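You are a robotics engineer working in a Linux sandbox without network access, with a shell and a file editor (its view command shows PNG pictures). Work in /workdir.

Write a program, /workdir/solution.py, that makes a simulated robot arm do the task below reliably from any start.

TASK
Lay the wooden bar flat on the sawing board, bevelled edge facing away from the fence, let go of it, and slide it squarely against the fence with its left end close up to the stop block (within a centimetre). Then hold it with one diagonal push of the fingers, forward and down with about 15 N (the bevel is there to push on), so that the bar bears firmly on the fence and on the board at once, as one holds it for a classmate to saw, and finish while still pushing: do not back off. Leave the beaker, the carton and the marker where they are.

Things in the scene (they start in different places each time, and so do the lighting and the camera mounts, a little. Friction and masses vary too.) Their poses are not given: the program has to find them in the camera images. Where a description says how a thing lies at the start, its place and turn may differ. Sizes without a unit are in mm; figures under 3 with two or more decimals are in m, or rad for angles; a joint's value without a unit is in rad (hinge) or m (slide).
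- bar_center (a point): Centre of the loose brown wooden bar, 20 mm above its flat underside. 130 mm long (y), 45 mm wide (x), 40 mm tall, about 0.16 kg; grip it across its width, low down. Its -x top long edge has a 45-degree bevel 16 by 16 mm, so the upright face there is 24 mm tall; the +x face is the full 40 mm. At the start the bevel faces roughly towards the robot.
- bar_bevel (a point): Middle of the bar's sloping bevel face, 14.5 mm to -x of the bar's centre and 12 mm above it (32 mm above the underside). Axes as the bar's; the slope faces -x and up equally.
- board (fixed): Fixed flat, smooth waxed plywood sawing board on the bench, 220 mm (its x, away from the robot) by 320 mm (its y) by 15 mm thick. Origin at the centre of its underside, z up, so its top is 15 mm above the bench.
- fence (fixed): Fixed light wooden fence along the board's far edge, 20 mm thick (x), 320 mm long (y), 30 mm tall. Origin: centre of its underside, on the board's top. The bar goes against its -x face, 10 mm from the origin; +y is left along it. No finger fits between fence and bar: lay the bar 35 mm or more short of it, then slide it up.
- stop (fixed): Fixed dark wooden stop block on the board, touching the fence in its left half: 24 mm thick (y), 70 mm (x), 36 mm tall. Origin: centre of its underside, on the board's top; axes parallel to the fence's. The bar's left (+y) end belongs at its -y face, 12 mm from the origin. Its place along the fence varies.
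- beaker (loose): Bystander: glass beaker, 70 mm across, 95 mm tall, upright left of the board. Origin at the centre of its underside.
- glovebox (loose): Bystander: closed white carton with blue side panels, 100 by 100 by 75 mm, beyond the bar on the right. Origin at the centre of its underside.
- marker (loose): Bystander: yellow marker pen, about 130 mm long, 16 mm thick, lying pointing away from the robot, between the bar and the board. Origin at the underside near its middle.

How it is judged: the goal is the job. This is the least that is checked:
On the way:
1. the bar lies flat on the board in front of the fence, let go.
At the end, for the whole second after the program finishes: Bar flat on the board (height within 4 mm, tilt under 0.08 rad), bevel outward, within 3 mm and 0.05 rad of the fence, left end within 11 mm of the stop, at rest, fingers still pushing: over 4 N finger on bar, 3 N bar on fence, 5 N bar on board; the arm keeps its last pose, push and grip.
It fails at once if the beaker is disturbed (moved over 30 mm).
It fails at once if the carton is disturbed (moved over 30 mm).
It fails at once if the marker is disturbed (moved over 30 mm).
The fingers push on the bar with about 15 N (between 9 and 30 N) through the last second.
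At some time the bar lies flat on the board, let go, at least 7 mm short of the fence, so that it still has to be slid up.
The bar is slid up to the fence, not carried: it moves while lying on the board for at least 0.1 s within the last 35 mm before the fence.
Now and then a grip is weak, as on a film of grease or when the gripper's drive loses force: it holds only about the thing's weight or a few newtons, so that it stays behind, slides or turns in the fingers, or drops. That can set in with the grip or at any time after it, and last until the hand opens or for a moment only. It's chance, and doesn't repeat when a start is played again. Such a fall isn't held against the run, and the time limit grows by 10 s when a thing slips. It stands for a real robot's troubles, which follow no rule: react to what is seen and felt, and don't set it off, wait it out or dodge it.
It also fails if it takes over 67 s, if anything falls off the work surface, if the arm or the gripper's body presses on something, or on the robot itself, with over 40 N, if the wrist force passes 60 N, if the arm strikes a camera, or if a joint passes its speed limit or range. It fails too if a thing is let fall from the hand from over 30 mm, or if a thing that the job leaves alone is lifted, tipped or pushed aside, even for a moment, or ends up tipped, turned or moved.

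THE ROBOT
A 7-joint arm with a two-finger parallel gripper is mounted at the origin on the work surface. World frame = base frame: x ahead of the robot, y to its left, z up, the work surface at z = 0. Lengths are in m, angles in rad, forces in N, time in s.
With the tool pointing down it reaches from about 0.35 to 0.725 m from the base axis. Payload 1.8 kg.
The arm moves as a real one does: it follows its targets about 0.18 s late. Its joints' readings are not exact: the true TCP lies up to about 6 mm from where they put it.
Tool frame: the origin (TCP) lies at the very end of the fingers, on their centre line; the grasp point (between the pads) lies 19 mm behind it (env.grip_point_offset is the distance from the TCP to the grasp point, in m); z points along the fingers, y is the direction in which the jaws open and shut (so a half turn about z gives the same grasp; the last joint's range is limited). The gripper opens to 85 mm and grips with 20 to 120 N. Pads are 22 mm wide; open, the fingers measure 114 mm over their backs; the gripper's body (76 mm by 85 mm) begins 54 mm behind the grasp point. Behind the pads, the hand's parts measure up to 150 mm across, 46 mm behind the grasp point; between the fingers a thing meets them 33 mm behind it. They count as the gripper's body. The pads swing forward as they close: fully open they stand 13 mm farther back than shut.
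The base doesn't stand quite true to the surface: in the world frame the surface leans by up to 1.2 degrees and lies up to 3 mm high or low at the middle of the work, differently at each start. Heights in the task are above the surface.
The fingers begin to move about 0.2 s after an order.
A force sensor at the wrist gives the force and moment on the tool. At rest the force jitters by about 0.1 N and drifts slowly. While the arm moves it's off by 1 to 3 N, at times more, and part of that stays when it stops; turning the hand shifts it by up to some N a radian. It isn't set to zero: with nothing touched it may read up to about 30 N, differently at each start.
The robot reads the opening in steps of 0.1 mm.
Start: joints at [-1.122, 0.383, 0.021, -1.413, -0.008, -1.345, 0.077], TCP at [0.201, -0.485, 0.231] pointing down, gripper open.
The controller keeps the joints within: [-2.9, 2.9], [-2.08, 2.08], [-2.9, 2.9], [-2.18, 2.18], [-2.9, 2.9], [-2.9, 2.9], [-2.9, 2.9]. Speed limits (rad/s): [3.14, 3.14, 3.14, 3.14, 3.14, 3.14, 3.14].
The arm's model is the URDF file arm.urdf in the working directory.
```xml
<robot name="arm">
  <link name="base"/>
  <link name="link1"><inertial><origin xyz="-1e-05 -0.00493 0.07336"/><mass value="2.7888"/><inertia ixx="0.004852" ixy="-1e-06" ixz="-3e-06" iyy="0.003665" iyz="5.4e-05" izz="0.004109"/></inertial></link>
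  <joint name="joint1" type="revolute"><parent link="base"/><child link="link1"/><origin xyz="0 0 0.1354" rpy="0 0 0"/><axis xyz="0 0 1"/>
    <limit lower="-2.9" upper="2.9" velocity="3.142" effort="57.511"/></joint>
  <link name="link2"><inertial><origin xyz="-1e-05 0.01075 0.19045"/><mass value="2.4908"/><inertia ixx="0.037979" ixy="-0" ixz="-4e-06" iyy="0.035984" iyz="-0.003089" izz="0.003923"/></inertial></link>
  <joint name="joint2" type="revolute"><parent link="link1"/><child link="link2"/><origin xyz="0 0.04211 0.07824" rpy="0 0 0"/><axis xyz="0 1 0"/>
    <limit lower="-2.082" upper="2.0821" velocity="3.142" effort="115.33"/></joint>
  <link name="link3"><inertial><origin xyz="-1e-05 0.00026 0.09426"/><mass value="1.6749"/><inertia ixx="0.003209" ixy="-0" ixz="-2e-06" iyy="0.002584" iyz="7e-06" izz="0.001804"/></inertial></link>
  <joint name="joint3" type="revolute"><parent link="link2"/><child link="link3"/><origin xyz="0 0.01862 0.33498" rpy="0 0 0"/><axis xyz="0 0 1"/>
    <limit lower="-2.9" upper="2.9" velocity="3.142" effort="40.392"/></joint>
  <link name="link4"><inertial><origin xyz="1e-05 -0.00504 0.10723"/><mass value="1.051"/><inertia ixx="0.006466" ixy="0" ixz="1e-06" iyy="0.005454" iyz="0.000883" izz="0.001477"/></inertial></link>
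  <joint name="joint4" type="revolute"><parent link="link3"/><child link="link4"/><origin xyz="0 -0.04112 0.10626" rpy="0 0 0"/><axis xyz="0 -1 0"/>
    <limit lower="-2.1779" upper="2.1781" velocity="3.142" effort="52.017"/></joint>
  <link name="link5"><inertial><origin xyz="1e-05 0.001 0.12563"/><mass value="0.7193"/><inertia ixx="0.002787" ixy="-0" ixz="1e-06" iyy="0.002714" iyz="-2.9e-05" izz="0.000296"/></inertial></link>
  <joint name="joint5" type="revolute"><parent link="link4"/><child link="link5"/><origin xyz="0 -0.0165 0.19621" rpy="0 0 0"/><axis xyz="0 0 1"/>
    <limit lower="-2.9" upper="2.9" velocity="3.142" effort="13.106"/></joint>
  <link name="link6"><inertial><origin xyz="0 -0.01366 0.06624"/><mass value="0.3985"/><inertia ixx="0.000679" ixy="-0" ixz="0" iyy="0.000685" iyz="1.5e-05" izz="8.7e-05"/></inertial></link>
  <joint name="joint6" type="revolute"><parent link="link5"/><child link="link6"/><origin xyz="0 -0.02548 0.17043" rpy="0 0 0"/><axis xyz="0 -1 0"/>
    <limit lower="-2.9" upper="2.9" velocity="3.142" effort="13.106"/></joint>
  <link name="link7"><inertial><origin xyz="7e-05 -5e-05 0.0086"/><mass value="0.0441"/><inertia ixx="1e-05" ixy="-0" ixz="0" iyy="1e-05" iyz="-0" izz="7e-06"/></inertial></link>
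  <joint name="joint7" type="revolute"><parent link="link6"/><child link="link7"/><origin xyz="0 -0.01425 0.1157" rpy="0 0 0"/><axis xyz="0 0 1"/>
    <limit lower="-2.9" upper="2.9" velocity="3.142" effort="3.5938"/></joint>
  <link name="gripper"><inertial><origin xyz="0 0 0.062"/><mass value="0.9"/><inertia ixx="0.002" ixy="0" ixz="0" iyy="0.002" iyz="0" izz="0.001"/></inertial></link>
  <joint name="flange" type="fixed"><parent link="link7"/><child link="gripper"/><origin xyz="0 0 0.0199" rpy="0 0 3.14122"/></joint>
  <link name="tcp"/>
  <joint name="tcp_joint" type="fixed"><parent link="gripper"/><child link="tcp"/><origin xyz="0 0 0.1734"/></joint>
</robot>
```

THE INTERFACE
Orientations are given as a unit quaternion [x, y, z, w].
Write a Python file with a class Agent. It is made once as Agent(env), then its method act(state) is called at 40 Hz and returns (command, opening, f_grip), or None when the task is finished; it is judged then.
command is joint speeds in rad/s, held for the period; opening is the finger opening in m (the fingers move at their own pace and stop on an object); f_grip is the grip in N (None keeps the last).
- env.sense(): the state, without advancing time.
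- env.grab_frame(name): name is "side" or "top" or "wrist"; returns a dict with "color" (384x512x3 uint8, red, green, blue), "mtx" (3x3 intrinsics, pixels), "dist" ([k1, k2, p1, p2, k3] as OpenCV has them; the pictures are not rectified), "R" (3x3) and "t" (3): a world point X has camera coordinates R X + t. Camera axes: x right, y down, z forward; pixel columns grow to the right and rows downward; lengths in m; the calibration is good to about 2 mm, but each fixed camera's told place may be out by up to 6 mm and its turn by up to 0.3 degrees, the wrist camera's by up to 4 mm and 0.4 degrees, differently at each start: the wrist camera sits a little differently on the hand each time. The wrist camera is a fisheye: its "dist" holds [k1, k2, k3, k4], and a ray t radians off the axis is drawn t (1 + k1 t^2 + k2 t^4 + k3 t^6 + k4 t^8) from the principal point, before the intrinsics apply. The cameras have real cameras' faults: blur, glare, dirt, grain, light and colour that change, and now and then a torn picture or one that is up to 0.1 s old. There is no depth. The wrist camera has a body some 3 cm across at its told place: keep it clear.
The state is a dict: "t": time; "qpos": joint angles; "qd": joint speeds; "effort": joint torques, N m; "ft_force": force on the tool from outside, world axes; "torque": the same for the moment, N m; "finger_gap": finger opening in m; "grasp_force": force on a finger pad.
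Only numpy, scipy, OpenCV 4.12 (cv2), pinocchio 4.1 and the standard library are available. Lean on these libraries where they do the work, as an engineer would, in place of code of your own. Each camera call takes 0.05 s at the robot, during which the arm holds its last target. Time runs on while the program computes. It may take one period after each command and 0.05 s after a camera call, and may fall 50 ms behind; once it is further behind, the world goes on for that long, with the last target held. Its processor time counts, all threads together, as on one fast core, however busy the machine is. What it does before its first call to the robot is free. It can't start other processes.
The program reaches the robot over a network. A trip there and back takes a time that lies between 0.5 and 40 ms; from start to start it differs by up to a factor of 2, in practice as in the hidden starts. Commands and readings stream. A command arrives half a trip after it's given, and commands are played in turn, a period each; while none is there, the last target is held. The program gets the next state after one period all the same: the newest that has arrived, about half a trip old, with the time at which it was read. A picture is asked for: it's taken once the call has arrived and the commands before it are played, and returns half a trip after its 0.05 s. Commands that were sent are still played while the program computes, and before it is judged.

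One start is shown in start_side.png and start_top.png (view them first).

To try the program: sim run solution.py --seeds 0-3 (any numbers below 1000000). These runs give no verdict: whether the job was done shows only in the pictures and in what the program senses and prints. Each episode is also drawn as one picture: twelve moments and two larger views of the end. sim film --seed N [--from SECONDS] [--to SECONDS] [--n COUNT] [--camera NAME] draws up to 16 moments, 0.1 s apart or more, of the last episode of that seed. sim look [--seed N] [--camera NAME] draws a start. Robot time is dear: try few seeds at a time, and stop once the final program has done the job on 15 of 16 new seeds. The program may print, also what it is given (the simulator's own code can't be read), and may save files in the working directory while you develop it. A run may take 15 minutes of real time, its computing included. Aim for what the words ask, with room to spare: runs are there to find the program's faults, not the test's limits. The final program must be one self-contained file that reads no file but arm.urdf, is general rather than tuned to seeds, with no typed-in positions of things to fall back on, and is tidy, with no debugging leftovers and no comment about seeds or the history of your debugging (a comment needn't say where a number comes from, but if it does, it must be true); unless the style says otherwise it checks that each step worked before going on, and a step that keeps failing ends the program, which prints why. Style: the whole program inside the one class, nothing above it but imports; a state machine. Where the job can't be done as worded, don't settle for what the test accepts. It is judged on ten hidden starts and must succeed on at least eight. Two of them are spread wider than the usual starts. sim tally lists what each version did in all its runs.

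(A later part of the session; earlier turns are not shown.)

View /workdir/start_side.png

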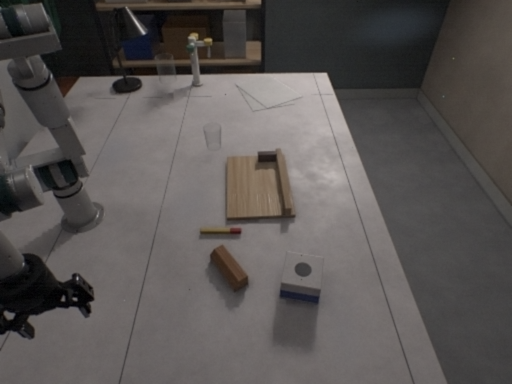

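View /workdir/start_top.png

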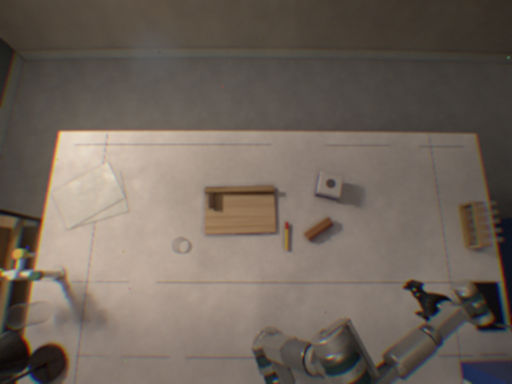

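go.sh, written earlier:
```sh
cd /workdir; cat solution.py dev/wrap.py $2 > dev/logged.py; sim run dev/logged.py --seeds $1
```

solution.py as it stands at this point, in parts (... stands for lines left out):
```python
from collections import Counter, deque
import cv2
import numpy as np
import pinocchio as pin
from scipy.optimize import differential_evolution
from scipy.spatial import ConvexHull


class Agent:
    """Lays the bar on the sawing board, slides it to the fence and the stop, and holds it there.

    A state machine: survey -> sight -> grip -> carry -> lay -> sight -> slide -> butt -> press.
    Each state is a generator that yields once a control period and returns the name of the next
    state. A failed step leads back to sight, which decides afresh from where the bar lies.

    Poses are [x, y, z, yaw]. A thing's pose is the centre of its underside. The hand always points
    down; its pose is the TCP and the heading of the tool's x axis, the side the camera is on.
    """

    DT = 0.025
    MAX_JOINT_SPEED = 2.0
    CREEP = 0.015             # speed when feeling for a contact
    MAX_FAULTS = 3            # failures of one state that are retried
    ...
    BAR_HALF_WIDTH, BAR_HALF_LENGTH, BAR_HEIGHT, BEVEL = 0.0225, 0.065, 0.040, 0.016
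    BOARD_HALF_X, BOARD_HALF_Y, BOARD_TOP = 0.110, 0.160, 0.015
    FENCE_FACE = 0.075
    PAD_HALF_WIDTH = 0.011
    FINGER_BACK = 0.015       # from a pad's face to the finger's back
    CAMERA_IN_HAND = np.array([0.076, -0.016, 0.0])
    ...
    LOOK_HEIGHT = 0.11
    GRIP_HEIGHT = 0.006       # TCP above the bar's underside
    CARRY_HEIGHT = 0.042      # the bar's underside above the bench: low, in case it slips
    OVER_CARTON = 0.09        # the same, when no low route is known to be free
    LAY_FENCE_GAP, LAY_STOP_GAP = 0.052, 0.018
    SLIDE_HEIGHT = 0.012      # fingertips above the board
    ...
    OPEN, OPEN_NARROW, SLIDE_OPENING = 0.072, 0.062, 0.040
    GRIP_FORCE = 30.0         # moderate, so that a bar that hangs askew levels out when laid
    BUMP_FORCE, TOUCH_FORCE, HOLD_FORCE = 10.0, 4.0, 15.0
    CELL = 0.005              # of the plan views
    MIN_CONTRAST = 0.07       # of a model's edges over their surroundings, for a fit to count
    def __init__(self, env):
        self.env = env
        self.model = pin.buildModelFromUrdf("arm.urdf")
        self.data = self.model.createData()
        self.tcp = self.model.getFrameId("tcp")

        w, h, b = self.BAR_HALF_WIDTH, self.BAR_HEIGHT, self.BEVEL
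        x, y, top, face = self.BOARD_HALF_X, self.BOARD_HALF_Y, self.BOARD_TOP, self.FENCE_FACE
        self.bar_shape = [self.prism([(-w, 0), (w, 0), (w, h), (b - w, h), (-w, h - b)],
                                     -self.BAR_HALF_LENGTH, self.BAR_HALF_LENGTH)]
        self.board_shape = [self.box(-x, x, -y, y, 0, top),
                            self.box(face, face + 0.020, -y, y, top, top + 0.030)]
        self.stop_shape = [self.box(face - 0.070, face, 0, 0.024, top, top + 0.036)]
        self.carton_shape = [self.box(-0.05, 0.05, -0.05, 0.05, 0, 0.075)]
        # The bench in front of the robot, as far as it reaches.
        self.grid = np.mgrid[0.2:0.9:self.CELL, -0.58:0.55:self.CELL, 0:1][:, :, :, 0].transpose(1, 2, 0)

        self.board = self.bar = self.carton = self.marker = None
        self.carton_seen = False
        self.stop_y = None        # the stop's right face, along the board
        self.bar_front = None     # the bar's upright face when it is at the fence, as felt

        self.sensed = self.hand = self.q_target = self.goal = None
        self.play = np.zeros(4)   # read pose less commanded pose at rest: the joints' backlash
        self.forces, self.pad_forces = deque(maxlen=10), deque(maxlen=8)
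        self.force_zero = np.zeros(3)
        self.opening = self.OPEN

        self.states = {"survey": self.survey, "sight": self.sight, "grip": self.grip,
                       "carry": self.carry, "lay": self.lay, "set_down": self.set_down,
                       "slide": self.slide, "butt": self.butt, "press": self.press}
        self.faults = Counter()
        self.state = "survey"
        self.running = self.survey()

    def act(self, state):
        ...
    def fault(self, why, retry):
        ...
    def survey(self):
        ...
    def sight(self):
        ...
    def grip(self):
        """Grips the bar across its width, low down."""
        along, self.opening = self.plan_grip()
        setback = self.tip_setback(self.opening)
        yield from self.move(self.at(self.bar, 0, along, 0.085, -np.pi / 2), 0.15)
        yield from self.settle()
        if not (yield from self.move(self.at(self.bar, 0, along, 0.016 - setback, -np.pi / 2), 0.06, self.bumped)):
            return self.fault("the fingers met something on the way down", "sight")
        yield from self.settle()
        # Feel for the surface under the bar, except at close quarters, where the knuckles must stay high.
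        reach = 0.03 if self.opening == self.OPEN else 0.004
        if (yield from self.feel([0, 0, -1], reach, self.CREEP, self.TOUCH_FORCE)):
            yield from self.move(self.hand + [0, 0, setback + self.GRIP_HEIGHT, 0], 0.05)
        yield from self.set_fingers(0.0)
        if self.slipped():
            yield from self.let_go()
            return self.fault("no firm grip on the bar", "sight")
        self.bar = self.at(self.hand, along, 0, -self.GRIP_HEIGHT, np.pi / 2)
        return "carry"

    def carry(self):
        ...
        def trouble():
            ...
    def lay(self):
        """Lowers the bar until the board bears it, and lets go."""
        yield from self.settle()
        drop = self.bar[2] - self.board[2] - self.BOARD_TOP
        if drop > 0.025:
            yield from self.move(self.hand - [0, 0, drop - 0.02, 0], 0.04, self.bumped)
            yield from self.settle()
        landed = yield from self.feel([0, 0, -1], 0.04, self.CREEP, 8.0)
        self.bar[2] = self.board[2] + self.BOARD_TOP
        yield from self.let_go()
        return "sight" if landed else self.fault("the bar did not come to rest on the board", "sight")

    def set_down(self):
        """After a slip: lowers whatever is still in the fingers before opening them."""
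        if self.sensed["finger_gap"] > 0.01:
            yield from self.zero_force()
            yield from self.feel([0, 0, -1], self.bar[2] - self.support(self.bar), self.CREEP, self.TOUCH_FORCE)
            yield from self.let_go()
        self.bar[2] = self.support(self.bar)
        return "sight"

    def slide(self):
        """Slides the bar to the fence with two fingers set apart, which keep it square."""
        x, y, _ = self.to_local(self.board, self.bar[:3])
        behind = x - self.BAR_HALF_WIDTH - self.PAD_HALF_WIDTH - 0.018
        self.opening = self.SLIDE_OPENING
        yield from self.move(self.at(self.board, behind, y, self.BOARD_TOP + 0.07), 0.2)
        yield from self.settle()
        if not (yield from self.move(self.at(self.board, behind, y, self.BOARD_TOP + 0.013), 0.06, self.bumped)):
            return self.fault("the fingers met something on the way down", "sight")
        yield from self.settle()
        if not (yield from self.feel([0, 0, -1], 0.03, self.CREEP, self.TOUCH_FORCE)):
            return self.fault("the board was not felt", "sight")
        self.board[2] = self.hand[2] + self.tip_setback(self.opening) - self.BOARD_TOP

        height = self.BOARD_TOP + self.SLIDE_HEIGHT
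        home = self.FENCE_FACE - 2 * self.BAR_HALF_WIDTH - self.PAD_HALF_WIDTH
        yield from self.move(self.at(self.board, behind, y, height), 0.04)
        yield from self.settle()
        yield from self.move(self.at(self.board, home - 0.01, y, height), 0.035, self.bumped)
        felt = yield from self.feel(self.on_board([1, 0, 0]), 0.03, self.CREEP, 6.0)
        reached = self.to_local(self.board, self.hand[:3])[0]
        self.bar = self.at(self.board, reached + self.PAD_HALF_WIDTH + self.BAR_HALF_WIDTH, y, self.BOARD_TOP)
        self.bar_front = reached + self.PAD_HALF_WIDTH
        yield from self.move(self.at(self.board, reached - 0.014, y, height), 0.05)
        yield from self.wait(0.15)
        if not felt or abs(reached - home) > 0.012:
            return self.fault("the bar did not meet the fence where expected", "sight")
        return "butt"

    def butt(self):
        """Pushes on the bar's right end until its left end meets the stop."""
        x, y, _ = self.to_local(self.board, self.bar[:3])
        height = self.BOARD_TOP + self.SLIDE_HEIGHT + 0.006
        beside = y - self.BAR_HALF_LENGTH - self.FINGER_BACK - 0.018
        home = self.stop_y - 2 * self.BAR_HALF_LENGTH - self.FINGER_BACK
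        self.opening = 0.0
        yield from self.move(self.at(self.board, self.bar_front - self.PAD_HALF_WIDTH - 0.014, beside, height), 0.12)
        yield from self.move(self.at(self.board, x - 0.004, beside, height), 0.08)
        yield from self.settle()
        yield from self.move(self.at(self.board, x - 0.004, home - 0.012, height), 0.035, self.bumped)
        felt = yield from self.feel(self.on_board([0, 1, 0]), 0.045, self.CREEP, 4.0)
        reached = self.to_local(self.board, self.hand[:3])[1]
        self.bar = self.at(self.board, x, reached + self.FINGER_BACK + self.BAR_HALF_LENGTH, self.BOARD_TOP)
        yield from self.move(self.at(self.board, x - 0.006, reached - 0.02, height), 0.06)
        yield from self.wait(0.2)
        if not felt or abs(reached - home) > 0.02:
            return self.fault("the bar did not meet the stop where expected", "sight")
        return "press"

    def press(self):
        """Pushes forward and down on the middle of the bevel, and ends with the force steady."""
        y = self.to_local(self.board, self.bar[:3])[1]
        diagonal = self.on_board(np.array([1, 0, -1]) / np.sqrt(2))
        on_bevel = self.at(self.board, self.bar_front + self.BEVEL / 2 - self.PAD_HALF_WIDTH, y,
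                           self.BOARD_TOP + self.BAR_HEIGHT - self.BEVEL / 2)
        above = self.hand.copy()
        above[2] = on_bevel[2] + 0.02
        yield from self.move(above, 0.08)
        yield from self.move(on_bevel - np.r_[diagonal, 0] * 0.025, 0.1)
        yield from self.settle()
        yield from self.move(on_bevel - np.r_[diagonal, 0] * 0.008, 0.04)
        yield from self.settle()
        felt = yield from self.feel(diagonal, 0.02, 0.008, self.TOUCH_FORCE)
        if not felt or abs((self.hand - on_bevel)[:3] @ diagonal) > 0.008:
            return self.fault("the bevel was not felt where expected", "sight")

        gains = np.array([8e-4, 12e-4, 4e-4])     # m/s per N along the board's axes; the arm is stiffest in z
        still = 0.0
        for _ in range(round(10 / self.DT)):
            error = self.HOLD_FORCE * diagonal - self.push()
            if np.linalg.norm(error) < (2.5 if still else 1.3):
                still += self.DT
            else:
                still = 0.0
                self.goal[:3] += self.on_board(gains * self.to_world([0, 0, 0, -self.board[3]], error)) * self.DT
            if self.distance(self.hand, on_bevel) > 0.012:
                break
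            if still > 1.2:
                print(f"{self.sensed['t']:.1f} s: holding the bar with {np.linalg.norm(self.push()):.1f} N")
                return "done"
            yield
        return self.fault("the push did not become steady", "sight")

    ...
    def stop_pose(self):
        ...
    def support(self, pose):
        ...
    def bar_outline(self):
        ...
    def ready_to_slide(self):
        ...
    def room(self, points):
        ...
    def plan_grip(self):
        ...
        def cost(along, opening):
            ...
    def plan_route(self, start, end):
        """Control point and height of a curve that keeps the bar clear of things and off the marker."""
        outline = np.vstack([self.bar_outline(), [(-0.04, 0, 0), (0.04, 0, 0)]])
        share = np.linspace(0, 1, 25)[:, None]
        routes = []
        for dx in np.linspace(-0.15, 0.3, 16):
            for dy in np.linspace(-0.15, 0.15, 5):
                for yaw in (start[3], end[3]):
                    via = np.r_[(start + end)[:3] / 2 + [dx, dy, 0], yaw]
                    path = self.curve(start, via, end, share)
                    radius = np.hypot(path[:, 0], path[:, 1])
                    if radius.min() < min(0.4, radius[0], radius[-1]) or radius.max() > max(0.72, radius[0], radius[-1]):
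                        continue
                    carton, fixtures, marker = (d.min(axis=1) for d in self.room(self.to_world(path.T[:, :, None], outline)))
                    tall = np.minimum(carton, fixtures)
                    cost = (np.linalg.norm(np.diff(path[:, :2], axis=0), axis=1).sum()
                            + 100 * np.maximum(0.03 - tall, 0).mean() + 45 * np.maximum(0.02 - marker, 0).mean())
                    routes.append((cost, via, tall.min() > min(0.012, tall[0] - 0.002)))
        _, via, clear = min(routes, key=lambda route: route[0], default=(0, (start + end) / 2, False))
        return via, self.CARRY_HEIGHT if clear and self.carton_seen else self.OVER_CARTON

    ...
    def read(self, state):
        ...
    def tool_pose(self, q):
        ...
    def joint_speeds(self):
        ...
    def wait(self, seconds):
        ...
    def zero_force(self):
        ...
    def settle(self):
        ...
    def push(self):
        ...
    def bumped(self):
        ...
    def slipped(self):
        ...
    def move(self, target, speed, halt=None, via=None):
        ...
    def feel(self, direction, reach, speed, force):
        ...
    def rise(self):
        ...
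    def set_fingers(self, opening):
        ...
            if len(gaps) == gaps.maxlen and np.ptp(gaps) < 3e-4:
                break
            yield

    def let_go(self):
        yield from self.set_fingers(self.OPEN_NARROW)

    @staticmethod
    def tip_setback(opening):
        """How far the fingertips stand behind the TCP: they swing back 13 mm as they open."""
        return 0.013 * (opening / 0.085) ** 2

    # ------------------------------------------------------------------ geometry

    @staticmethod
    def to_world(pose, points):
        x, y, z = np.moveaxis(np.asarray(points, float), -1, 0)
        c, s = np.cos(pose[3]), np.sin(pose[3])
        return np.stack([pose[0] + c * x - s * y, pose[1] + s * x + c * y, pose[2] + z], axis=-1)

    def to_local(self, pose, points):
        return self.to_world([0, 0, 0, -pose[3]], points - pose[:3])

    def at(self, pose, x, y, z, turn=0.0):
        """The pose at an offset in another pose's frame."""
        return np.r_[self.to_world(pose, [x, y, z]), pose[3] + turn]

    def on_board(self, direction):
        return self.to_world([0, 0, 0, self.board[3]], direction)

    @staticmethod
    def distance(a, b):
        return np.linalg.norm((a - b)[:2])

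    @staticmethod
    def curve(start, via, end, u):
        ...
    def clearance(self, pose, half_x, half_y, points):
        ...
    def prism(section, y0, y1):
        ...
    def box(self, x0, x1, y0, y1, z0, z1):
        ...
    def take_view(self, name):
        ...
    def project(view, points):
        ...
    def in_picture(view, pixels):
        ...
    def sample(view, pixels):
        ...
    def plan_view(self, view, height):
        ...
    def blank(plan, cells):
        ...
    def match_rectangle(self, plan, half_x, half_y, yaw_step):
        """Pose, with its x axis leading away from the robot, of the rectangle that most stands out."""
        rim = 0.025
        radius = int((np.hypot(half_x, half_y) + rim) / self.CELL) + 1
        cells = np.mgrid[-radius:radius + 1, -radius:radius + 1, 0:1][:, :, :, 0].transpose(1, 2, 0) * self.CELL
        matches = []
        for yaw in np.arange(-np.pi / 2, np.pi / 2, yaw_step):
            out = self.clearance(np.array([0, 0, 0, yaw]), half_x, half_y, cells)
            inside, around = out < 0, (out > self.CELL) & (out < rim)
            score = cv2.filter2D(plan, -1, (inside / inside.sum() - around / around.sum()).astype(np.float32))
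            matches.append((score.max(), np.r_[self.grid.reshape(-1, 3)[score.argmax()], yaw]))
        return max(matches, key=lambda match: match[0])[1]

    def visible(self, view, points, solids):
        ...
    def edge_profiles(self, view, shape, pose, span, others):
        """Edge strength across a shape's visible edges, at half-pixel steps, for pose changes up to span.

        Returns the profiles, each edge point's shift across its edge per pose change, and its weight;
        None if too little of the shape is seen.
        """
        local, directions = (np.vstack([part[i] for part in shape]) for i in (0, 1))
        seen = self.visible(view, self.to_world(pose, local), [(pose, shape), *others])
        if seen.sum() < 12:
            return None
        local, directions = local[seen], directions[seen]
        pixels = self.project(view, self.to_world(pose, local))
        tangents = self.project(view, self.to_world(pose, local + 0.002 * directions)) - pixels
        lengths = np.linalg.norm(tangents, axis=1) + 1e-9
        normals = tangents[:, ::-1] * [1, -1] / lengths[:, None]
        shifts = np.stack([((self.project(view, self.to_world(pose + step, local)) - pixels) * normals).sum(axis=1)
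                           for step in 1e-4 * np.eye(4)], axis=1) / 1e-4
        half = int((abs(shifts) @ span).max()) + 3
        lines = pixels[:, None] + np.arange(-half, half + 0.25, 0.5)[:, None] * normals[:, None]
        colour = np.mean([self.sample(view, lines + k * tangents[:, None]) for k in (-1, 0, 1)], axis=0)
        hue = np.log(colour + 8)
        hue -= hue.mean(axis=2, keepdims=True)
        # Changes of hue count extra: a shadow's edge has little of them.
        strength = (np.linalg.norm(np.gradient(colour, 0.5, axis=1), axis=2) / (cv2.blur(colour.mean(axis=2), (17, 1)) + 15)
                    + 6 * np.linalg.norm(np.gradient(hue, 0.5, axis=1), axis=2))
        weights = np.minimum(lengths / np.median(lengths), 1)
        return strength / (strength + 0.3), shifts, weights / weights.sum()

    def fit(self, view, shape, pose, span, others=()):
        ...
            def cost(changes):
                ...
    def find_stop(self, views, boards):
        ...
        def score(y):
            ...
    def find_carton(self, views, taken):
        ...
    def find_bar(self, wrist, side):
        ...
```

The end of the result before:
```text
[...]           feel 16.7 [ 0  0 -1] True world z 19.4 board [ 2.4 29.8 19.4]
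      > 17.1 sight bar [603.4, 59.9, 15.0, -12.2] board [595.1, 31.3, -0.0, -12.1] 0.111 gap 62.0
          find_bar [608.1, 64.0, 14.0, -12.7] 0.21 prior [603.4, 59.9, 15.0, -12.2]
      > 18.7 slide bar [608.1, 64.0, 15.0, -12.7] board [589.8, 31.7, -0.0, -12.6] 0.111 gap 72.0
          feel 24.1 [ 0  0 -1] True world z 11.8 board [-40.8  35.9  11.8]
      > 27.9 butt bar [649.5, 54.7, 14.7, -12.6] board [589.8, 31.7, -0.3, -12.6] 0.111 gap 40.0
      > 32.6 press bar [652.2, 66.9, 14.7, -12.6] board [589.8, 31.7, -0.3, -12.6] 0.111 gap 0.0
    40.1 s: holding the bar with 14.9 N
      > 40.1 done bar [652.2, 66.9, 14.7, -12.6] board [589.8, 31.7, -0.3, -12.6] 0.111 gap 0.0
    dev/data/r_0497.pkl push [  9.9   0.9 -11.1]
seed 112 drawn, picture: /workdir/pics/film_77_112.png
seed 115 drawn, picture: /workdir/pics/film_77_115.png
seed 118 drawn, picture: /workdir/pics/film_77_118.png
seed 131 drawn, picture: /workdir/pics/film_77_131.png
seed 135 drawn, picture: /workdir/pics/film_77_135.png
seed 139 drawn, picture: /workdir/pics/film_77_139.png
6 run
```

```bash
cd /workdir; cat > dev/by.py <<'E'
import sys,glob,pickle,cv2,numpy as np,os; sys.path.insert(0,'.')
from solution import Agent
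np.set_printoptions(precision=1,suppress=True,linewidth=200)
a=Agent(None)
for f in sorted(glob.glob('dev/data/r_*.pkl'),key=os.path.getmtime)[-int(sys.argv[1]):]:
    L,V=pickle.load(open(f,'rb')); v0=[V[0][2],V[1][2]]; s1=[v[2] for v in V if v[1]=='side'][-1]
    board=V[2][5]; bar=V[2][4]
    taken=(a.clearance(board,.11,.16,a.grid)<.02)|(a.clearance(bar,.0225,.065,a.grid)<.015)
    c,_=a.find_carton(v0,taken); p=np.mean([a.plan_view(v,.008) for v in v0],0); m=a.match_rectangle(a.blank(p[0]+p[1]-2*p[2],taken),.065,.008,.13)
    out=[]
    for pose,sh in ((c,a.carton_shape),(m,[a.box(-.065,.065,-.006,.006,0.002,.014)])):
        p0,_=a.fit(v0[1],sh,pose,[.01,.01,1e-5,.1]); p1,_=a.fit(s1,sh,p0,[.01,.01,1e-5,.1]); d=p1-p0; out.append(np.r_[d[:2]*1000,np.degrees(d[3])])
    F=np.array([np.linalg.norm(l[4]) for l in L if l[0]>L[-1][0]-1])
    print(f[-8:-4],L[-1][1],'carton',out[0],'marker',out[1],'last s |F| %.1f..%.1f'%(F.min(),F.max()))
E
python dev/by.py 18; sim film --seed 115 --from 6.2 --to 9.2 --n 8 --camera wrist
```

```text
8819 done carton [-6.5  1.9 -5.1] marker [0. 0. 0.] last s |F| 15.2..15.4
1346 done carton [ 1.9  1.3 -1.2] marker [-0.2  0.1  0. ] last s |F| 14.7..14.9
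9647 done carton [-1.2  0.2  0.1] marker [-0.4 -0.1  0.1] last s |F| 14.5..14.6
1885 done carton [ 0.  0. -0.] marker [ 0.1 -0.1 -0.1] last s |F| 15.3..15.4
7220 done carton [-0.1 -0.3 -0.2] marker [0.9 0.6 0.8] last s |F| 15.0..15.1
8616 done carton [0.6 8.1 1.5] marker [0. 0. 0.] last s |F| 14.8..15.0
6903 done carton [0.4 0.5 0.9] marker [ 0.1 -3.9  0. ] last s |F| 14.9..15.0
9620 done carton [ 0. -0. -0.] marker [-0.8 -0.2  0. ] last s |F| 14.5..14.7
5148 done carton [ 1.8 -0.4 -3.2] marker [-0.3  0.   0. ] last s |F| 14.3..14.5
1039 done carton [-0.  0.  0.] marker [0.4 0.1 0.1] last s |F| 14.6..14.8
9908 done carton [ 0.  -0.1 -0. ] marker [0. 0. 0.] last s |F| 15.0..15.1
5668 done carton [-1.3  0.   0.2] marker [-0.1  0.   0.1] last s |F| 14.9..15.1
3006 done carton [-0.  0.  0.] marker [ 0.  -0.  -0.1] last s |F| 14.7..14.9
6334 done carton [-0.7 -7.2 -1.3] marker [0. 0. 0.] last s |F| 14.9..15.0
1844 done carton [1.5 0.3 0.1] marker [ 0.4  0.  -0. ] last s |F| 15.1..15.3
9994 done carton [ 0.   0.2 -0.2] marker [ 1.  -1.9  4.3] last s |F| 14.7..14.8
0497 done carton [-0.1 -0.1 -0. ] marker [ 0.1 -0.   0.1] last s |F| 14.8..15.0
4994 done carton [13.3 -9.5 -7.4] marker [0. 0. 0.] last s |F| 14.5..14.7
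picture: /workdir/pics/part_0_115.png
/workdir/solution.py:566: RuntimeWarning: divide by zero encountered in log
  colour = np.log(self.sample(view, pixels) + (30 if view["fisheye"] else 8))
/workdir/solution.py:664: RuntimeWarning: invalid value encountered in subtract
  disc = disc + cv2.dilate(np.maximum(cv2.erode(light, ring) - light, 0), np.ones((3, 3))) ** 0.5
/workdir/solution.py:664: RuntimeWarning: invalid value encountered in sqrt
  disc = disc + cv2.dilate(np.maximum(cv2.erode(light, ring) - light, 0), np.ones((3, 3))) ** 0.5
/workdir/dev/by.py:9: RuntimeWarning: invalid value encountered in subtract
  c,_=a.find_carton(v0,taken); p=np.mean([a.plan_view(v,.008) for v in v0],0); m=a.match_rectangle(a.blank(p[0]+p[1]-2*p[2],taken),.065,.008,.13)
```

```bash
cd /workdir; sed -i "s/^    L,V=pickle.load(open(f,'rb')); v0/    L,V=pickle.load(open(f,'rb')); [v[2].update(image=v[2]['image'].astype(np.float32)) for v in V]; v0/" dev/by.py
cat >> dev/by.py <<'E'
    u=a.project(s1,c[None,:3]+[0,0,.04])[0].astype(int); cr=lambda v:v['image'][max(u[1]-45,0):u[1]+45,u[0]-45:u[0]+45]
    A,B=cr(v0[1]),cr(s1); B=B*A.mean()/B.mean()
    globals().setdefault('I',[]).append(cv2.putText(cv2.resize(np.clip(np.hstack([A,B,128+3*(B-A)]),0,255).astype(np.uint8),(486,162)),f[-8:-4],(3,12),0,.45,(255,255,0)))
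while len(I)%3: I.append(I[0]*0)
cv2.imwrite('m1.png',np.vstack([np.hstack(I[i:i+3]) for i in range(0,len(I),3)])[:,:,::-1])
E
python dev/by.py 18
```

View /workdir/m1.png

View /workdir/pics/part_0_115.png

```text
8819 done carton [-0.1  0.1  0. ] marker [ 0.3 -2.1 -2.6] last s |F| 15.2..15.4
1346 done carton [ 2.   1.2 -0.7] marker [ 0.2  0.  -0. ] last s |F| 14.7..14.9
9647 done carton [-1.1  0.3  0.2] marker [-0.2 -0.1  0.1] last s |F| 14.5..14.6
1885 done carton [-0.1 -0.3  0. ] marker [-0.2  0.  -0. ] last s |F| 15.3..15.4
7220 done carton [ 0.1 -0.3 -0.2] marker [ 0.5 -0.6  0.7] last s |F| 15.0..15.1
8616 done carton [-0.1 -0.2  0.1] marker [ 0.1  0.1 -0.1] last s |F| 14.8..15.0
6903 done carton [ 1.2  0.1 -0.3] marker [ 0.5 -3.8 -0.1] last s |F| 14.9..15.0
9620 done carton [0.4 0.2 0.7] marker [-1.  -0.2 -0.1] last s |F| 14.5..14.7
5148 done carton [ 1.9 -0.1 -3.2] marker [0. 0. 0.] last s |F| 14.3..14.5
1039 done carton [-0.4  0.3 -0.9] marker [0.2 0.  0.1] last s |F| 14.6..14.8
9908 done carton [ 0.1  0.2 -0.1] marker [0.1 0.1 0.1] last s |F| 15.0..15.1
5668 done carton [-0.7 -0.1  0.8] marker [ 0.1 -0.  -0.1] last s |F| 14.9..15.1
3006 done carton [-0.1 -0.   0.1] marker [-0.1 -0.   0. ] last s |F| 14.7..14.9
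6334 done carton [0.1 0.1 0.2] marker [ 0.1 -0.1 -0.1] last s |F| 14.9..15.0
1844 done carton [ 0.6 -0.4  1. ] marker [ 0.2  0.1 -0.1] last s |F| 15.1..15.3
9994 done carton [-0.  -0.  -0.1] marker [ 1.2 -1.5  4.1] last s |F| 14.7..14.8
0497 done carton [-0. -0.  0.] marker [0.  0.1 0. ] last s |F| 14.8..15.0
4994 done carton [ 0. -0.  0.] marker [-0. -0. -0.] last s |F| 14.5..14.7
```

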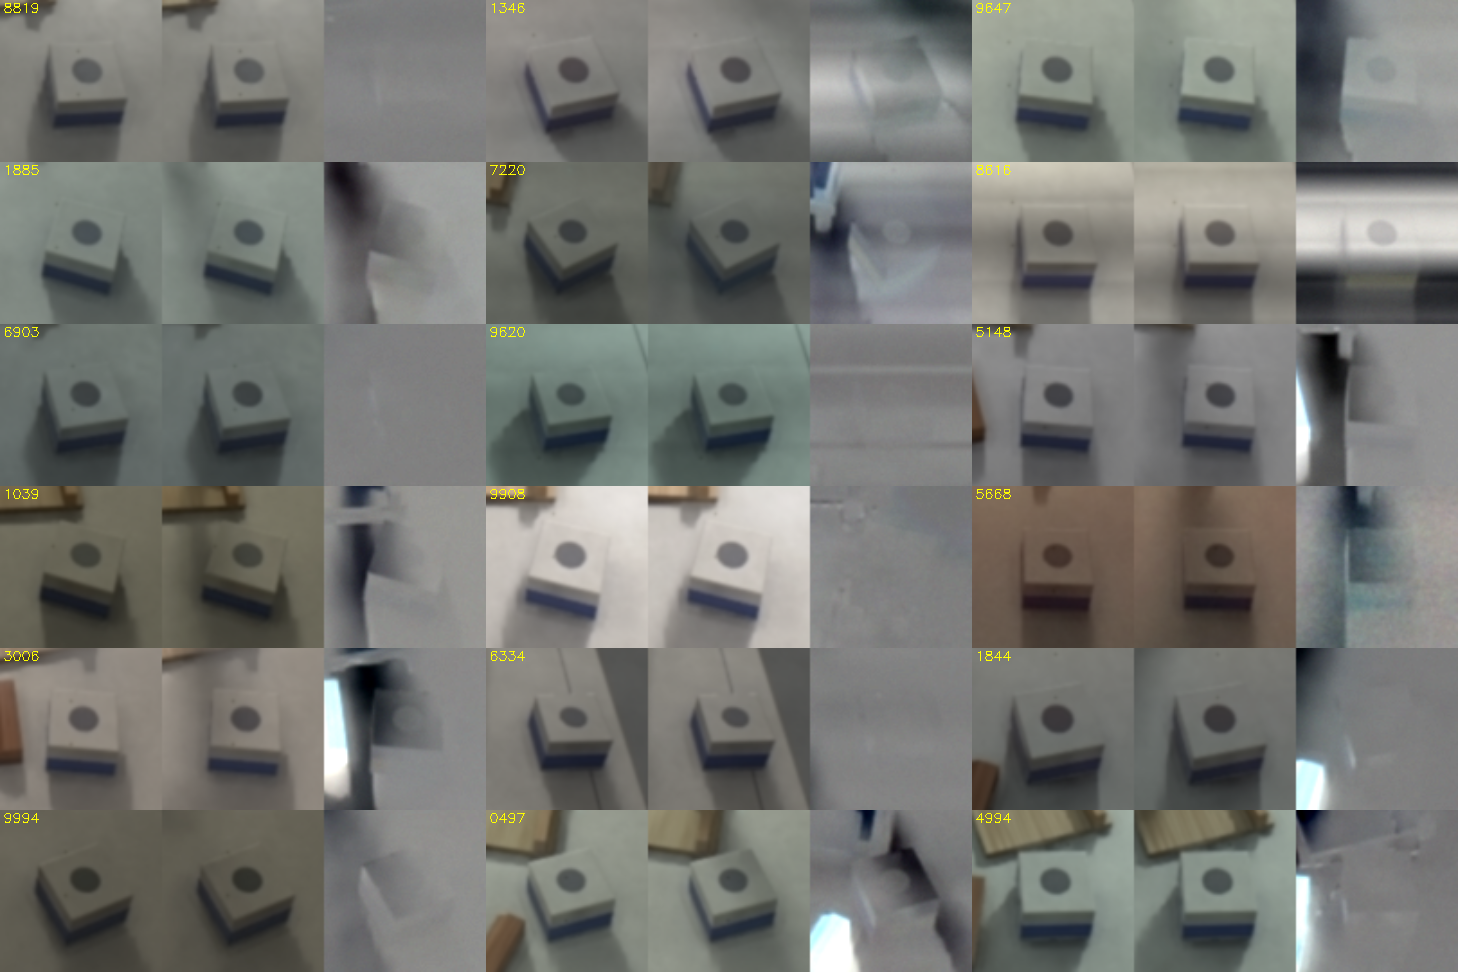

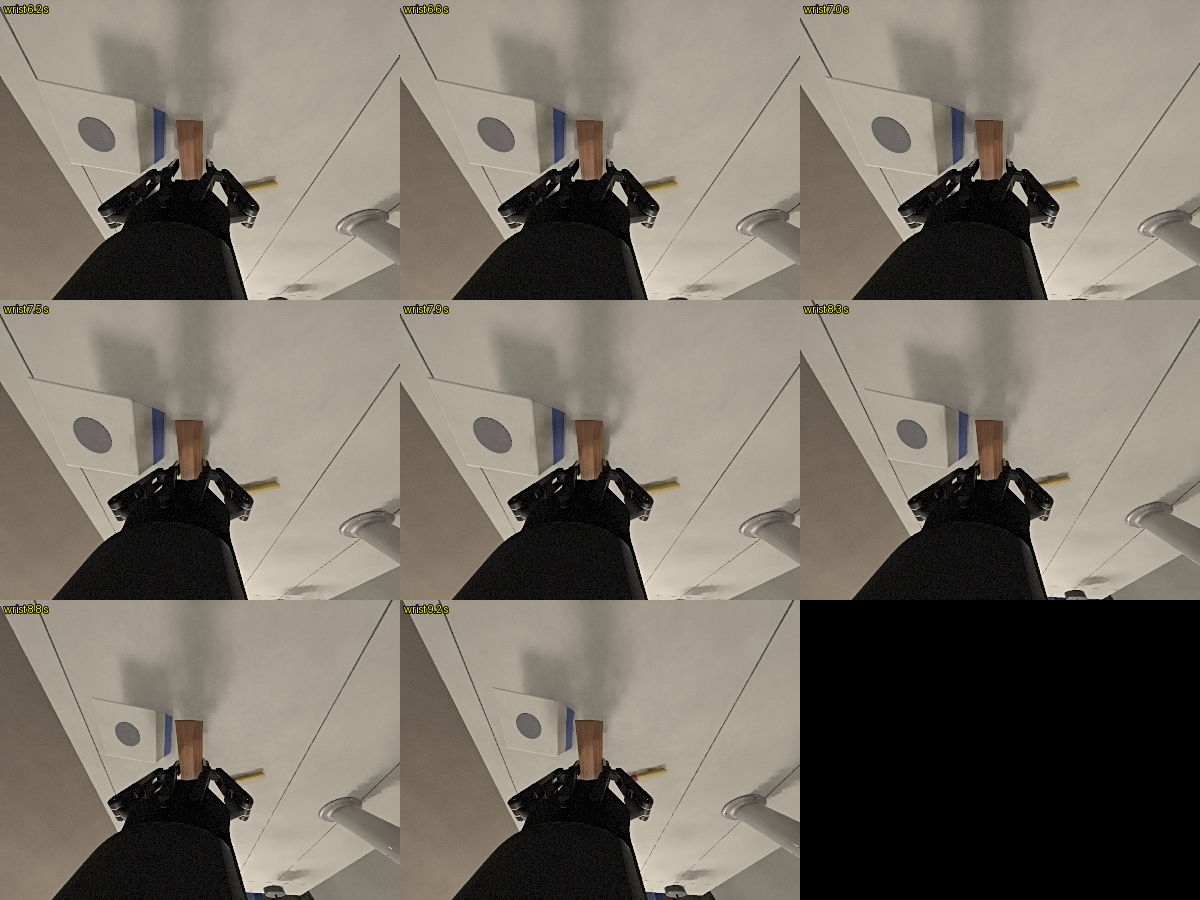

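```bash
cd /workdir; python - <<'E'
s=open('solution.py').read()
def R(a,b,n=1):
    global s
    assert s.count(a)>=1,a
    s=s.replace(a,b)
R("""        drop = self.bar[2] - self.board[2] - self.BOARD_TOP
        if drop > 0.025:
            yield from self.move(self.hand - [0, 0, drop - 0.02, 0], 0.04, self.bumped)
            yield from self.settle()
        landed = yield from self.feel([0, 0, -1], 0.04, self.CREEP, 8.0)
""","""        excess = self.bar[2] - self.board[2] - self.CARRY_HEIGHT
        if excess > 0.01:
            yield from self.move(self.hand - [0, 0, excess, 0], 0.05, self.bumped)
            yield from self.settle()
        landed = yield from self.feel([0, 0, -1], 0.055, self.CREEP, 2 * self.TOUCH_FORCE)
""")
R("self.feel([0, 0, -1], 0.03, self.CREEP","self.feel([0, 0, -1], 0.035, self.CREEP")
R("reach = 0.03 if","reach = 0.035 if")
R("""            yield from self.feel([0, 0, -1], self.bar[2] - self.support(self.bar), self.CREEP, self.TOUCH_FORCE)
""","""            height = self.bar[2] - self.support(self.bar)
            yield from self.feel([0, 0, -1], height + 0.008, self.CREEP, self.TOUCH_FORCE)
""")
R("0.03, self.CREEP, 6.0)","0.03, self.CREEP, 1.5 * self.TOUCH_FORCE)")
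R("0.045, self.CREEP, 4.0)","0.045, self.CREEP, self.TOUCH_FORCE)")
R("""        return self.to_world([0, 0, 0, -pose[3]], points - pose[:3])
""","""        return self.turned(-pose[3], points - pose[:3])

    def turned(self, yaw, vectors):
        return self.to_world([0, 0, 0, yaw], vectors)
""")
R("""    def on_board(self, direction):
        return self.to_world([0, 0, 0, self.board[3]], direction)

""","")
R("""                self.goal[:3] += self.on_board(gains * self.to_world([0, 0, 0, -self.board[3]], error)) * self.DT
""","""                self.goal[:3] += self.turned(self.board[3], gains * self.turned(-self.board[3], error)) * self.DT
""")
R("self.on_board(","self.turned(self.board[3], ")
R("""        self.grid = np.mgrid[0.2:0.9:self.CELL, -0.58:0.55:self.CELL, 0:1][:, :, :, 0].transpose(1, 2, 0)
""","""        self.grid = self.level_grid(np.arange(0.2, 0.9, self.CELL), np.arange(-0.58, 0.55, self.CELL))
""")
R("""        cells = np.mgrid[-radius:radius + 1, -radius:radius + 1, 0:1][:, :, :, 0].transpose(1, 2, 0) * self.CELL
""","""        offsets = np.arange(-radius, radius + 1) * self.CELL
        cells = self.level_grid(offsets, offsets)
""")
R("""    @staticmethod
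    def distance(""","""    @staticmethod
    def level_grid(xs, ys):
        x, y = np.meshgrid(xs, ys, indexing="ij")
        return np.dstack([x, y, np.zeros_like(x)])

    @staticmethod
    def distance(""")
R("""        \"\"\"Whether the bar lies about square, in the corner between the fence and the stop or a little short of it.\"\"\"""","""        \"\"\"Whether the bar lies about square, and no more than a little short of the fence and the stop.\"\"\"""")
R("""                    if radius.min() < min(0.4, radius[0], radius[-1]) or radius.max() > max(0.72, radius[0], radius[-1]):
                        continue
                    carton, fixtures, marker = (d.min(axis=1) for d in self.room(self.to_world(path.T[:, :, None], outline)))
""","""                    if radius.min() < min(0.4, *radius[[0, -1]]) or radius.max() > max(0.72, *radius[[0, -1]]):
                        continue    # out of easy reach
                    swept = self.to_world(path.T[:, :, None], outline)
                    carton, fixtures, marker = (gaps.min(axis=1) for gaps in self.room(swept))
""")
R("""        strength = (np.linalg.norm(np.gradient(colour, 0.5, axis=1), axis=2) / (cv2.blur(colour.mean(axis=2), (17, 1)) + 15)
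""","""        brightness = cv2.blur(colour.mean(axis=2), (17, 1)) + 15
        strength = (np.linalg.norm(np.gradient(colour, 0.5, axis=1), axis=2) / brightness
""")
R("""        # Changes of hue count extra: a shadow's edge has little of them.
        brightness = cv2.blur(colour.mean(axis=2), (17, 1)) + 15
""","""        brightness = cv2.blur(colour.mean(axis=2), (17, 1)) + 15
        # Changes of hue count extra: a shadow's edge has little of them.
""")
R("""    next state. A failed""" if False else "A failed step leads back to sight, which decides afresh from where the bar lies.","A failed step leads back to sight (through set_down if the bar may still be in the\n    fingers), which decides afresh from where the bar lies.")
open('solution.py','w').write(s)
E
awk 'length>120{print FILENAME": "FNR": "length}' solution.py; wc -l solution.py
(cat dev/drop.py; echo "PLAN={5148:-.225,1039:-.235,5668:-.26}") > dev/d1.py; sh dev/go.sh 2-4 dev/d1.py | cut -c1-150| grep -v -e '> 0.0' -e 'feel.*\[ *[01]\.'
```

```text
690 solution.py
seed 2: ran (66.18 s, 1.54 s of it while the program computed)
  peaks (forces smoothed over 0.04 s; joint_speed as a share of its limit): {'wrist_N': 16.28, 'joint_speed': 0.57}
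  printed:
      > 0.1 sight bar [572.5, -235.3, -3.5, 11.1] board [619.9, 98.9, -0.0, -11.0] 0.108 gap 85.3
          find_bar [561.7, -238.0, -16.7, 10.7] 0.26 prior [572.5, -235.3, -3.5, 11.1]
      > 3.3 grip bar [561.7, -238.0, 0.0, 10.7] board [619.9, 98.9, -0.0, -11.0] 0.108 gap 72.0
          feel 8.3 [ 0  0 -1] True world z -16.3 board [   7.3 -343.3  -16.3]
      > 9.2 carry bar [560.7, -239.1, -7.6, 10.8] board [619.9, 98.9, -0.0, -11.0] 0.108 gap 44.5
    10.3 s, carry: the bar slipped; trying again
      > 10.3 set_down bar [568.4, -244.3, 24.3, 10.9] board [619.9, 98.9, -0.0, -11.0] 0.108 gap 28.4
          feel 12.9 [ 0  0 -1] False world z -10.2 board [   8.  -345.3  -10.2]
      > 13.4 sight bar [568.4, -244.3, 0.0, 10.9] board [619.9, 98.9, -0.0, -11.0] 0.108 gap 62.0
          find_bar [559.6, -232.3, -13.3, 10.4] 0.26 prior [568.4, -244.3, 0.0, 10.9]
      > 15.2 grip bar [559.6, -232.3, 0.0, 10.4] board [619.9, 98.9, -0.0, -11.0] 0.108 gap 72.0
          feel 20.2 [ 0  0 -1] True world z -16.1 board [   4.7 -337.6  -16.1]
      > 21.0 carry bar [559.7, -233.0, -7.4, 10.3] board [619.9, 98.9, -0.0, -11.0] 0.108 gap 44.5
          DROP at 23.7 [581.6, -122.7, 44.3, -81.9]
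    24.4 s, carry: the bar slipped; trying again
      > 24.4 set_down bar [600.4, -36.7, 42.7, 3.3] board [619.9, 98.9, -0.0, -11.0] 0.108 gap 31.0
          feel 24.9 [ 0  0 -1] True world z 48.2 board [   6.4 -140.    48.2]
      > 25.5 sight bar [600.4, -36.7, 15.0, 3.3] board [619.9, 98.9, -0.0, -11.0] 0.108 gap 62.0
          find_bar [595.1, -105.9, -13.3, -0.7] 0.23 prior [600.4, -36.7, 15.0, 3.3]
          find_bar [594.8, -98.6, -13.3, -1.8] 0.27 prior [595.1, -105.9, 0.0, -0.7]
      > 28.0 grip bar [594.8, -98.6, 0.0, -1.8] board [619.9, 98.9, -0.0, -11.0] 0.108 gap 72.0
          feel 32.9 [ 0  0 -1] True world z -13.9 board [  13.3 -199.1  -13.9]
      > 33.8 carry bar [595.2, -98.9, -5.5, -2.0] board [619.9, 98.9, -0.0, -11.0] 0.108 gap 44.5
      > 37.3 lay bar [627.4, 123.7, 39.2, -11.0] board [619.9, 98.9, -0.0, -11.0] 0.108 gap 44.5
          feel 40.4 [ 0  0 -1] True world z 10.3 board [ 3.3 25.6 10.3]
      > 40.8 sight bar [627.4, 123.7, 15.0, -11.0] board [619.9, 98.9, -0.0, -11.0] 0.108 gap 62.0
          find_bar [630.1, 126.0, 8.4, -10.3] 0.27 prior [627.4, 123.7, 15.0, -11.0]
      > 42.5 slide bar [630.1, 126.0, 15.0, -10.3] board [611.0, 97.9, -0.0, -11.2] 0.108 gap 72.0
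          feel 47.9 [ 0  0 -1] True world z 11.1 board [-38.2  31.5  11.1]
      > 51.9 butt bar [670.4, 118.0, 14.0, -11.2] board [611.0, 97.9, -1.0, -11.2] 0.108 gap 40.0
      > 56.2 press bar [671.5, 123.8, 14.0, -11.2] board [611.0, 97.9, -1.0, -11.2] 0.108 gap 0.0
    64.4 s: holding the bar with 14.9 N
      > 64.4 done bar [671.5, 123.8, 14.0, -11.2] board [611.0, 97.9, -1.0, -11.2] 0.108 gap -0.0
    dev/data/r_5148.pkl push [  9.8   0.8 -11.2]
seed 3: ran (56.64 s, 1.4 s of it while the program computed)
  peaks (forces smoothed over 0.04 s; joint_speed as a share of its limit): {'wrist_N': 14.53, 'joint_speed': 0.6}
  printed:
      > 0.1 sight bar [405.3, -277.2, -3.3, 21.3] board [619.1, 50.5, -0.0, 3.9] 0.066 gap 85.3
          find_bar [400.8, -276.2, -16.5, 21.3] 0.26 prior [405.3, -277.2, -3.3, 21.3]
      > 2.8 grip bar [400.8, -276.2, 0.0, 21.3] board [619.1, 50.5, -0.0, 3.9] 0.066 gap 72.0
          feel 8.0 [ 0  0 -1] True world z -17.9 board [-240.5 -312.7  -17.9]
      > 8.8 carry bar [400.2, -277.7, -9.0, 21.8] board [619.1, 50.5, -0.0, 3.9] 0.066 gap 44.3
          DROP at 12.2 [516.8, -189.7, 43.3, -82.6]
    12.9 s, carry: the bar slipped; trying again
      > 12.9 set_down bar [565.5, -113.5, 39.6, 4.5] board [619.1, 50.5, -0.0, 3.9] 0.066 gap 29.6
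          feel 16.0 [ 0  0 -1] True world z 6.1 board [ -67.4 -165.3    6.1]
      > 16.4 sight bar [565.5, -113.5, 0.0, 4.5] board [619.1, 50.5, -0.0, 3.9] 0.066 gap 62.0
          find_bar [567.3, -148.9, -13.3, 4.7] 0.28 prior [565.5, -113.5, 0.0, 4.5]
          find_bar [567.3, -146.2, -12.8, 5.1] 0.27 prior [567.3, -148.9, 0.0, 4.7]
      > 19.4 grip bar [567.3, -146.2, 0.0, 5.1] board [619.1, 50.5, -0.0, 3.9] 0.066 gap 72.0
          feel 24.4 [ 0  0 -1] True world z -14.6 board [ -66.1 -194.   -14.6]
      > 25.2 carry bar [565.7, -147.3, -6.3, 5.1] board [619.1, 50.5, -0.0, 3.9] 0.066 gap 44.5
      > 28.4 lay bar [622.2, 33.6, 38.8, 3.8] board [619.1, 50.5, -0.0, 3.9] 0.066 gap 44.5
          feel 31.7 [ 0  0 -1] True world z 8.3 board [  2.7 -15.5   8.3]
      > 32.1 sight bar [622.2, 33.6, 15.0, 3.8] board [619.1, 50.5, -0.0, 3.9] 0.066 gap 62.0
          find_bar [624.9, 35.2, 5.4, 3.1] 0.30 prior [622.2, 33.6, 15.0, 3.8]
      > 33.8 slide bar [624.9, 35.2, 15.0, 3.1] board [616.4, 47.2, -0.0, 4.6] 0.066 gap 72.0
          feel 39.5 [ 0  0 -1] True world z 8.2 board [-44.1 -12.4   8.2]
      > 43.3 butt bar [668.2, 38.6, 11.0, 4.6] board [616.4, 47.2, -4.0, 4.6] 0.066 gap 40.0
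          feel 47.7 [-0.1  1.   0. ] True world z 30.2 board [ 46.3 -74.6  34.2]
      > 48.5 press bar [666.8, 56.7, 11.0, 4.6] board [616.4, 47.2, -4.0, 4.6] 0.066 gap 0.0
    54.9 s: holding the bar with 14.8 N
      > 54.9 done bar [666.8, 56.7, 11.0, 4.6] board [616.4, 47.2, -4.0, 4.6] 0.066 gap -0.0
    dev/data/r_1039.pkl push [ 10.2   0.1 -10.7]
seed 4: ran (55.9 s, 1.35 s of it while the program computed)
  peaks (forces smoothed over 0.04 s; joint_speed as a share of its limit): {'wrist_N': 15.21, 'joint_speed': 0.57}
  printed:
      > 0.1 sight bar [499.8, -317.3, -3.4, 6.6] board [607.8, 149.9, 0.0, -11.9] 0.093 gap 85.3
          find_bar [500.1, -323.7, -16.4, 6.4] 0.27 prior [499.8, -317.3, -3.4, 6.6]
      > 2.9 grip bar [500.1, -323.7, 0.0, 6.4] board [607.8, 149.9, 0.0, -11.9] 0.093 gap 72.0
          feel 7.4 [ 0  0 -1] True world z -6.4 board [  -7.9 -486.6   -6.4]
      > 8.2 carry bar [499.3, -324.9, 2.4, 6.8] board [607.8, 149.9, 0.0, -11.9] 0.093 gap 44.6
          DROP at 11.6 [551.9, -99.7, 49.2, -87.3]
    12.3 s, carry: the bar slipped; trying again
      > 12.3 set_down bar [573.8, -14.0, 47.2, -1.5] board [607.8, 149.9, 0.0, -11.9] 0.093 gap 28.1
      > 13.6 sight bar [573.8, -14.0, 0.0, -1.5] board [607.8, 149.9, 0.0, -11.9] 0.093 gap 62.0
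          find_bar [570.4, -62.5, -13.2, -2.4] 0.26 prior [573.8, -14.0, 0.0, -1.5]
          find_bar [570.0, -61.6, -9.4, -2.6] 0.23 prior [570.4, -62.5, 0.0, -2.4]
      > 16.2 grip bar [570.0, -61.6, 0.0, -2.6] board [607.8, 149.9, 0.0, -11.9] 0.093 gap 72.0
          feel 20.8 [ 0  0 -1] True world z -7.7 board [   7.  -216.4   -7.7]
      > 21.6 carry bar [569.2, -63.3, 0.7, -2.5] board [607.8, 149.9, 0.0, -11.9] 0.093 gap 44.5
      > 25.1 lay bar [611.2, 160.2, 42.3, -11.7] board [607.8, 149.9, 0.0, -11.9] 0.093 gap 44.5
          feel 28.2 [ 0  0 -1] True world z 12.5 board [ 2.5 11.3 12.5]
      > 28.7 sight bar [611.2, 160.2, 15.0, -11.7] board [607.8, 149.9, 0.0, -11.9] 0.093 gap 62.0
          find_bar [616.3, 164.5, 8.2, -11.3] 0.20 prior [611.2, 160.2, 15.0, -11.7]
      > 30.3 slide bar [616.3, 164.5, 15.0, -11.3] board [607.4, 145.2, 0.0, -10.8] 0.093 gap 72.0
          feel 35.7 [ 0  0 -1] True world z 12.4 board [-46.2  20.6  12.4]
      > 39.8 butt bar [663.9, 155.4, 15.2, -10.8] board [607.4, 145.2, 0.2, -10.8] 0.093 gap 40.0
      > 44.9 press bar [666.8, 170.5, 15.2, -10.8] board [607.4, 145.2, 0.2, -10.8] 0.093 gap 0.0
    54.1 s: holding the bar with 15.0 N
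      > 54.1 done bar [666.8, 170.5, 15.2, -10.8] board [607.4, 145.2, 0.2, -10.8] 0.093 gap 0.0
    dev/data/r_5668.pkl push [  9.9   0.9 -11.2]
seed 2 drawn, picture: /workdir/pics/film_80_2.png
seed 3 drawn, picture: /workdir/pics/film_80_3.png
seed 4 drawn, picture: /workdir/pics/film_80_4.png
3 run
```

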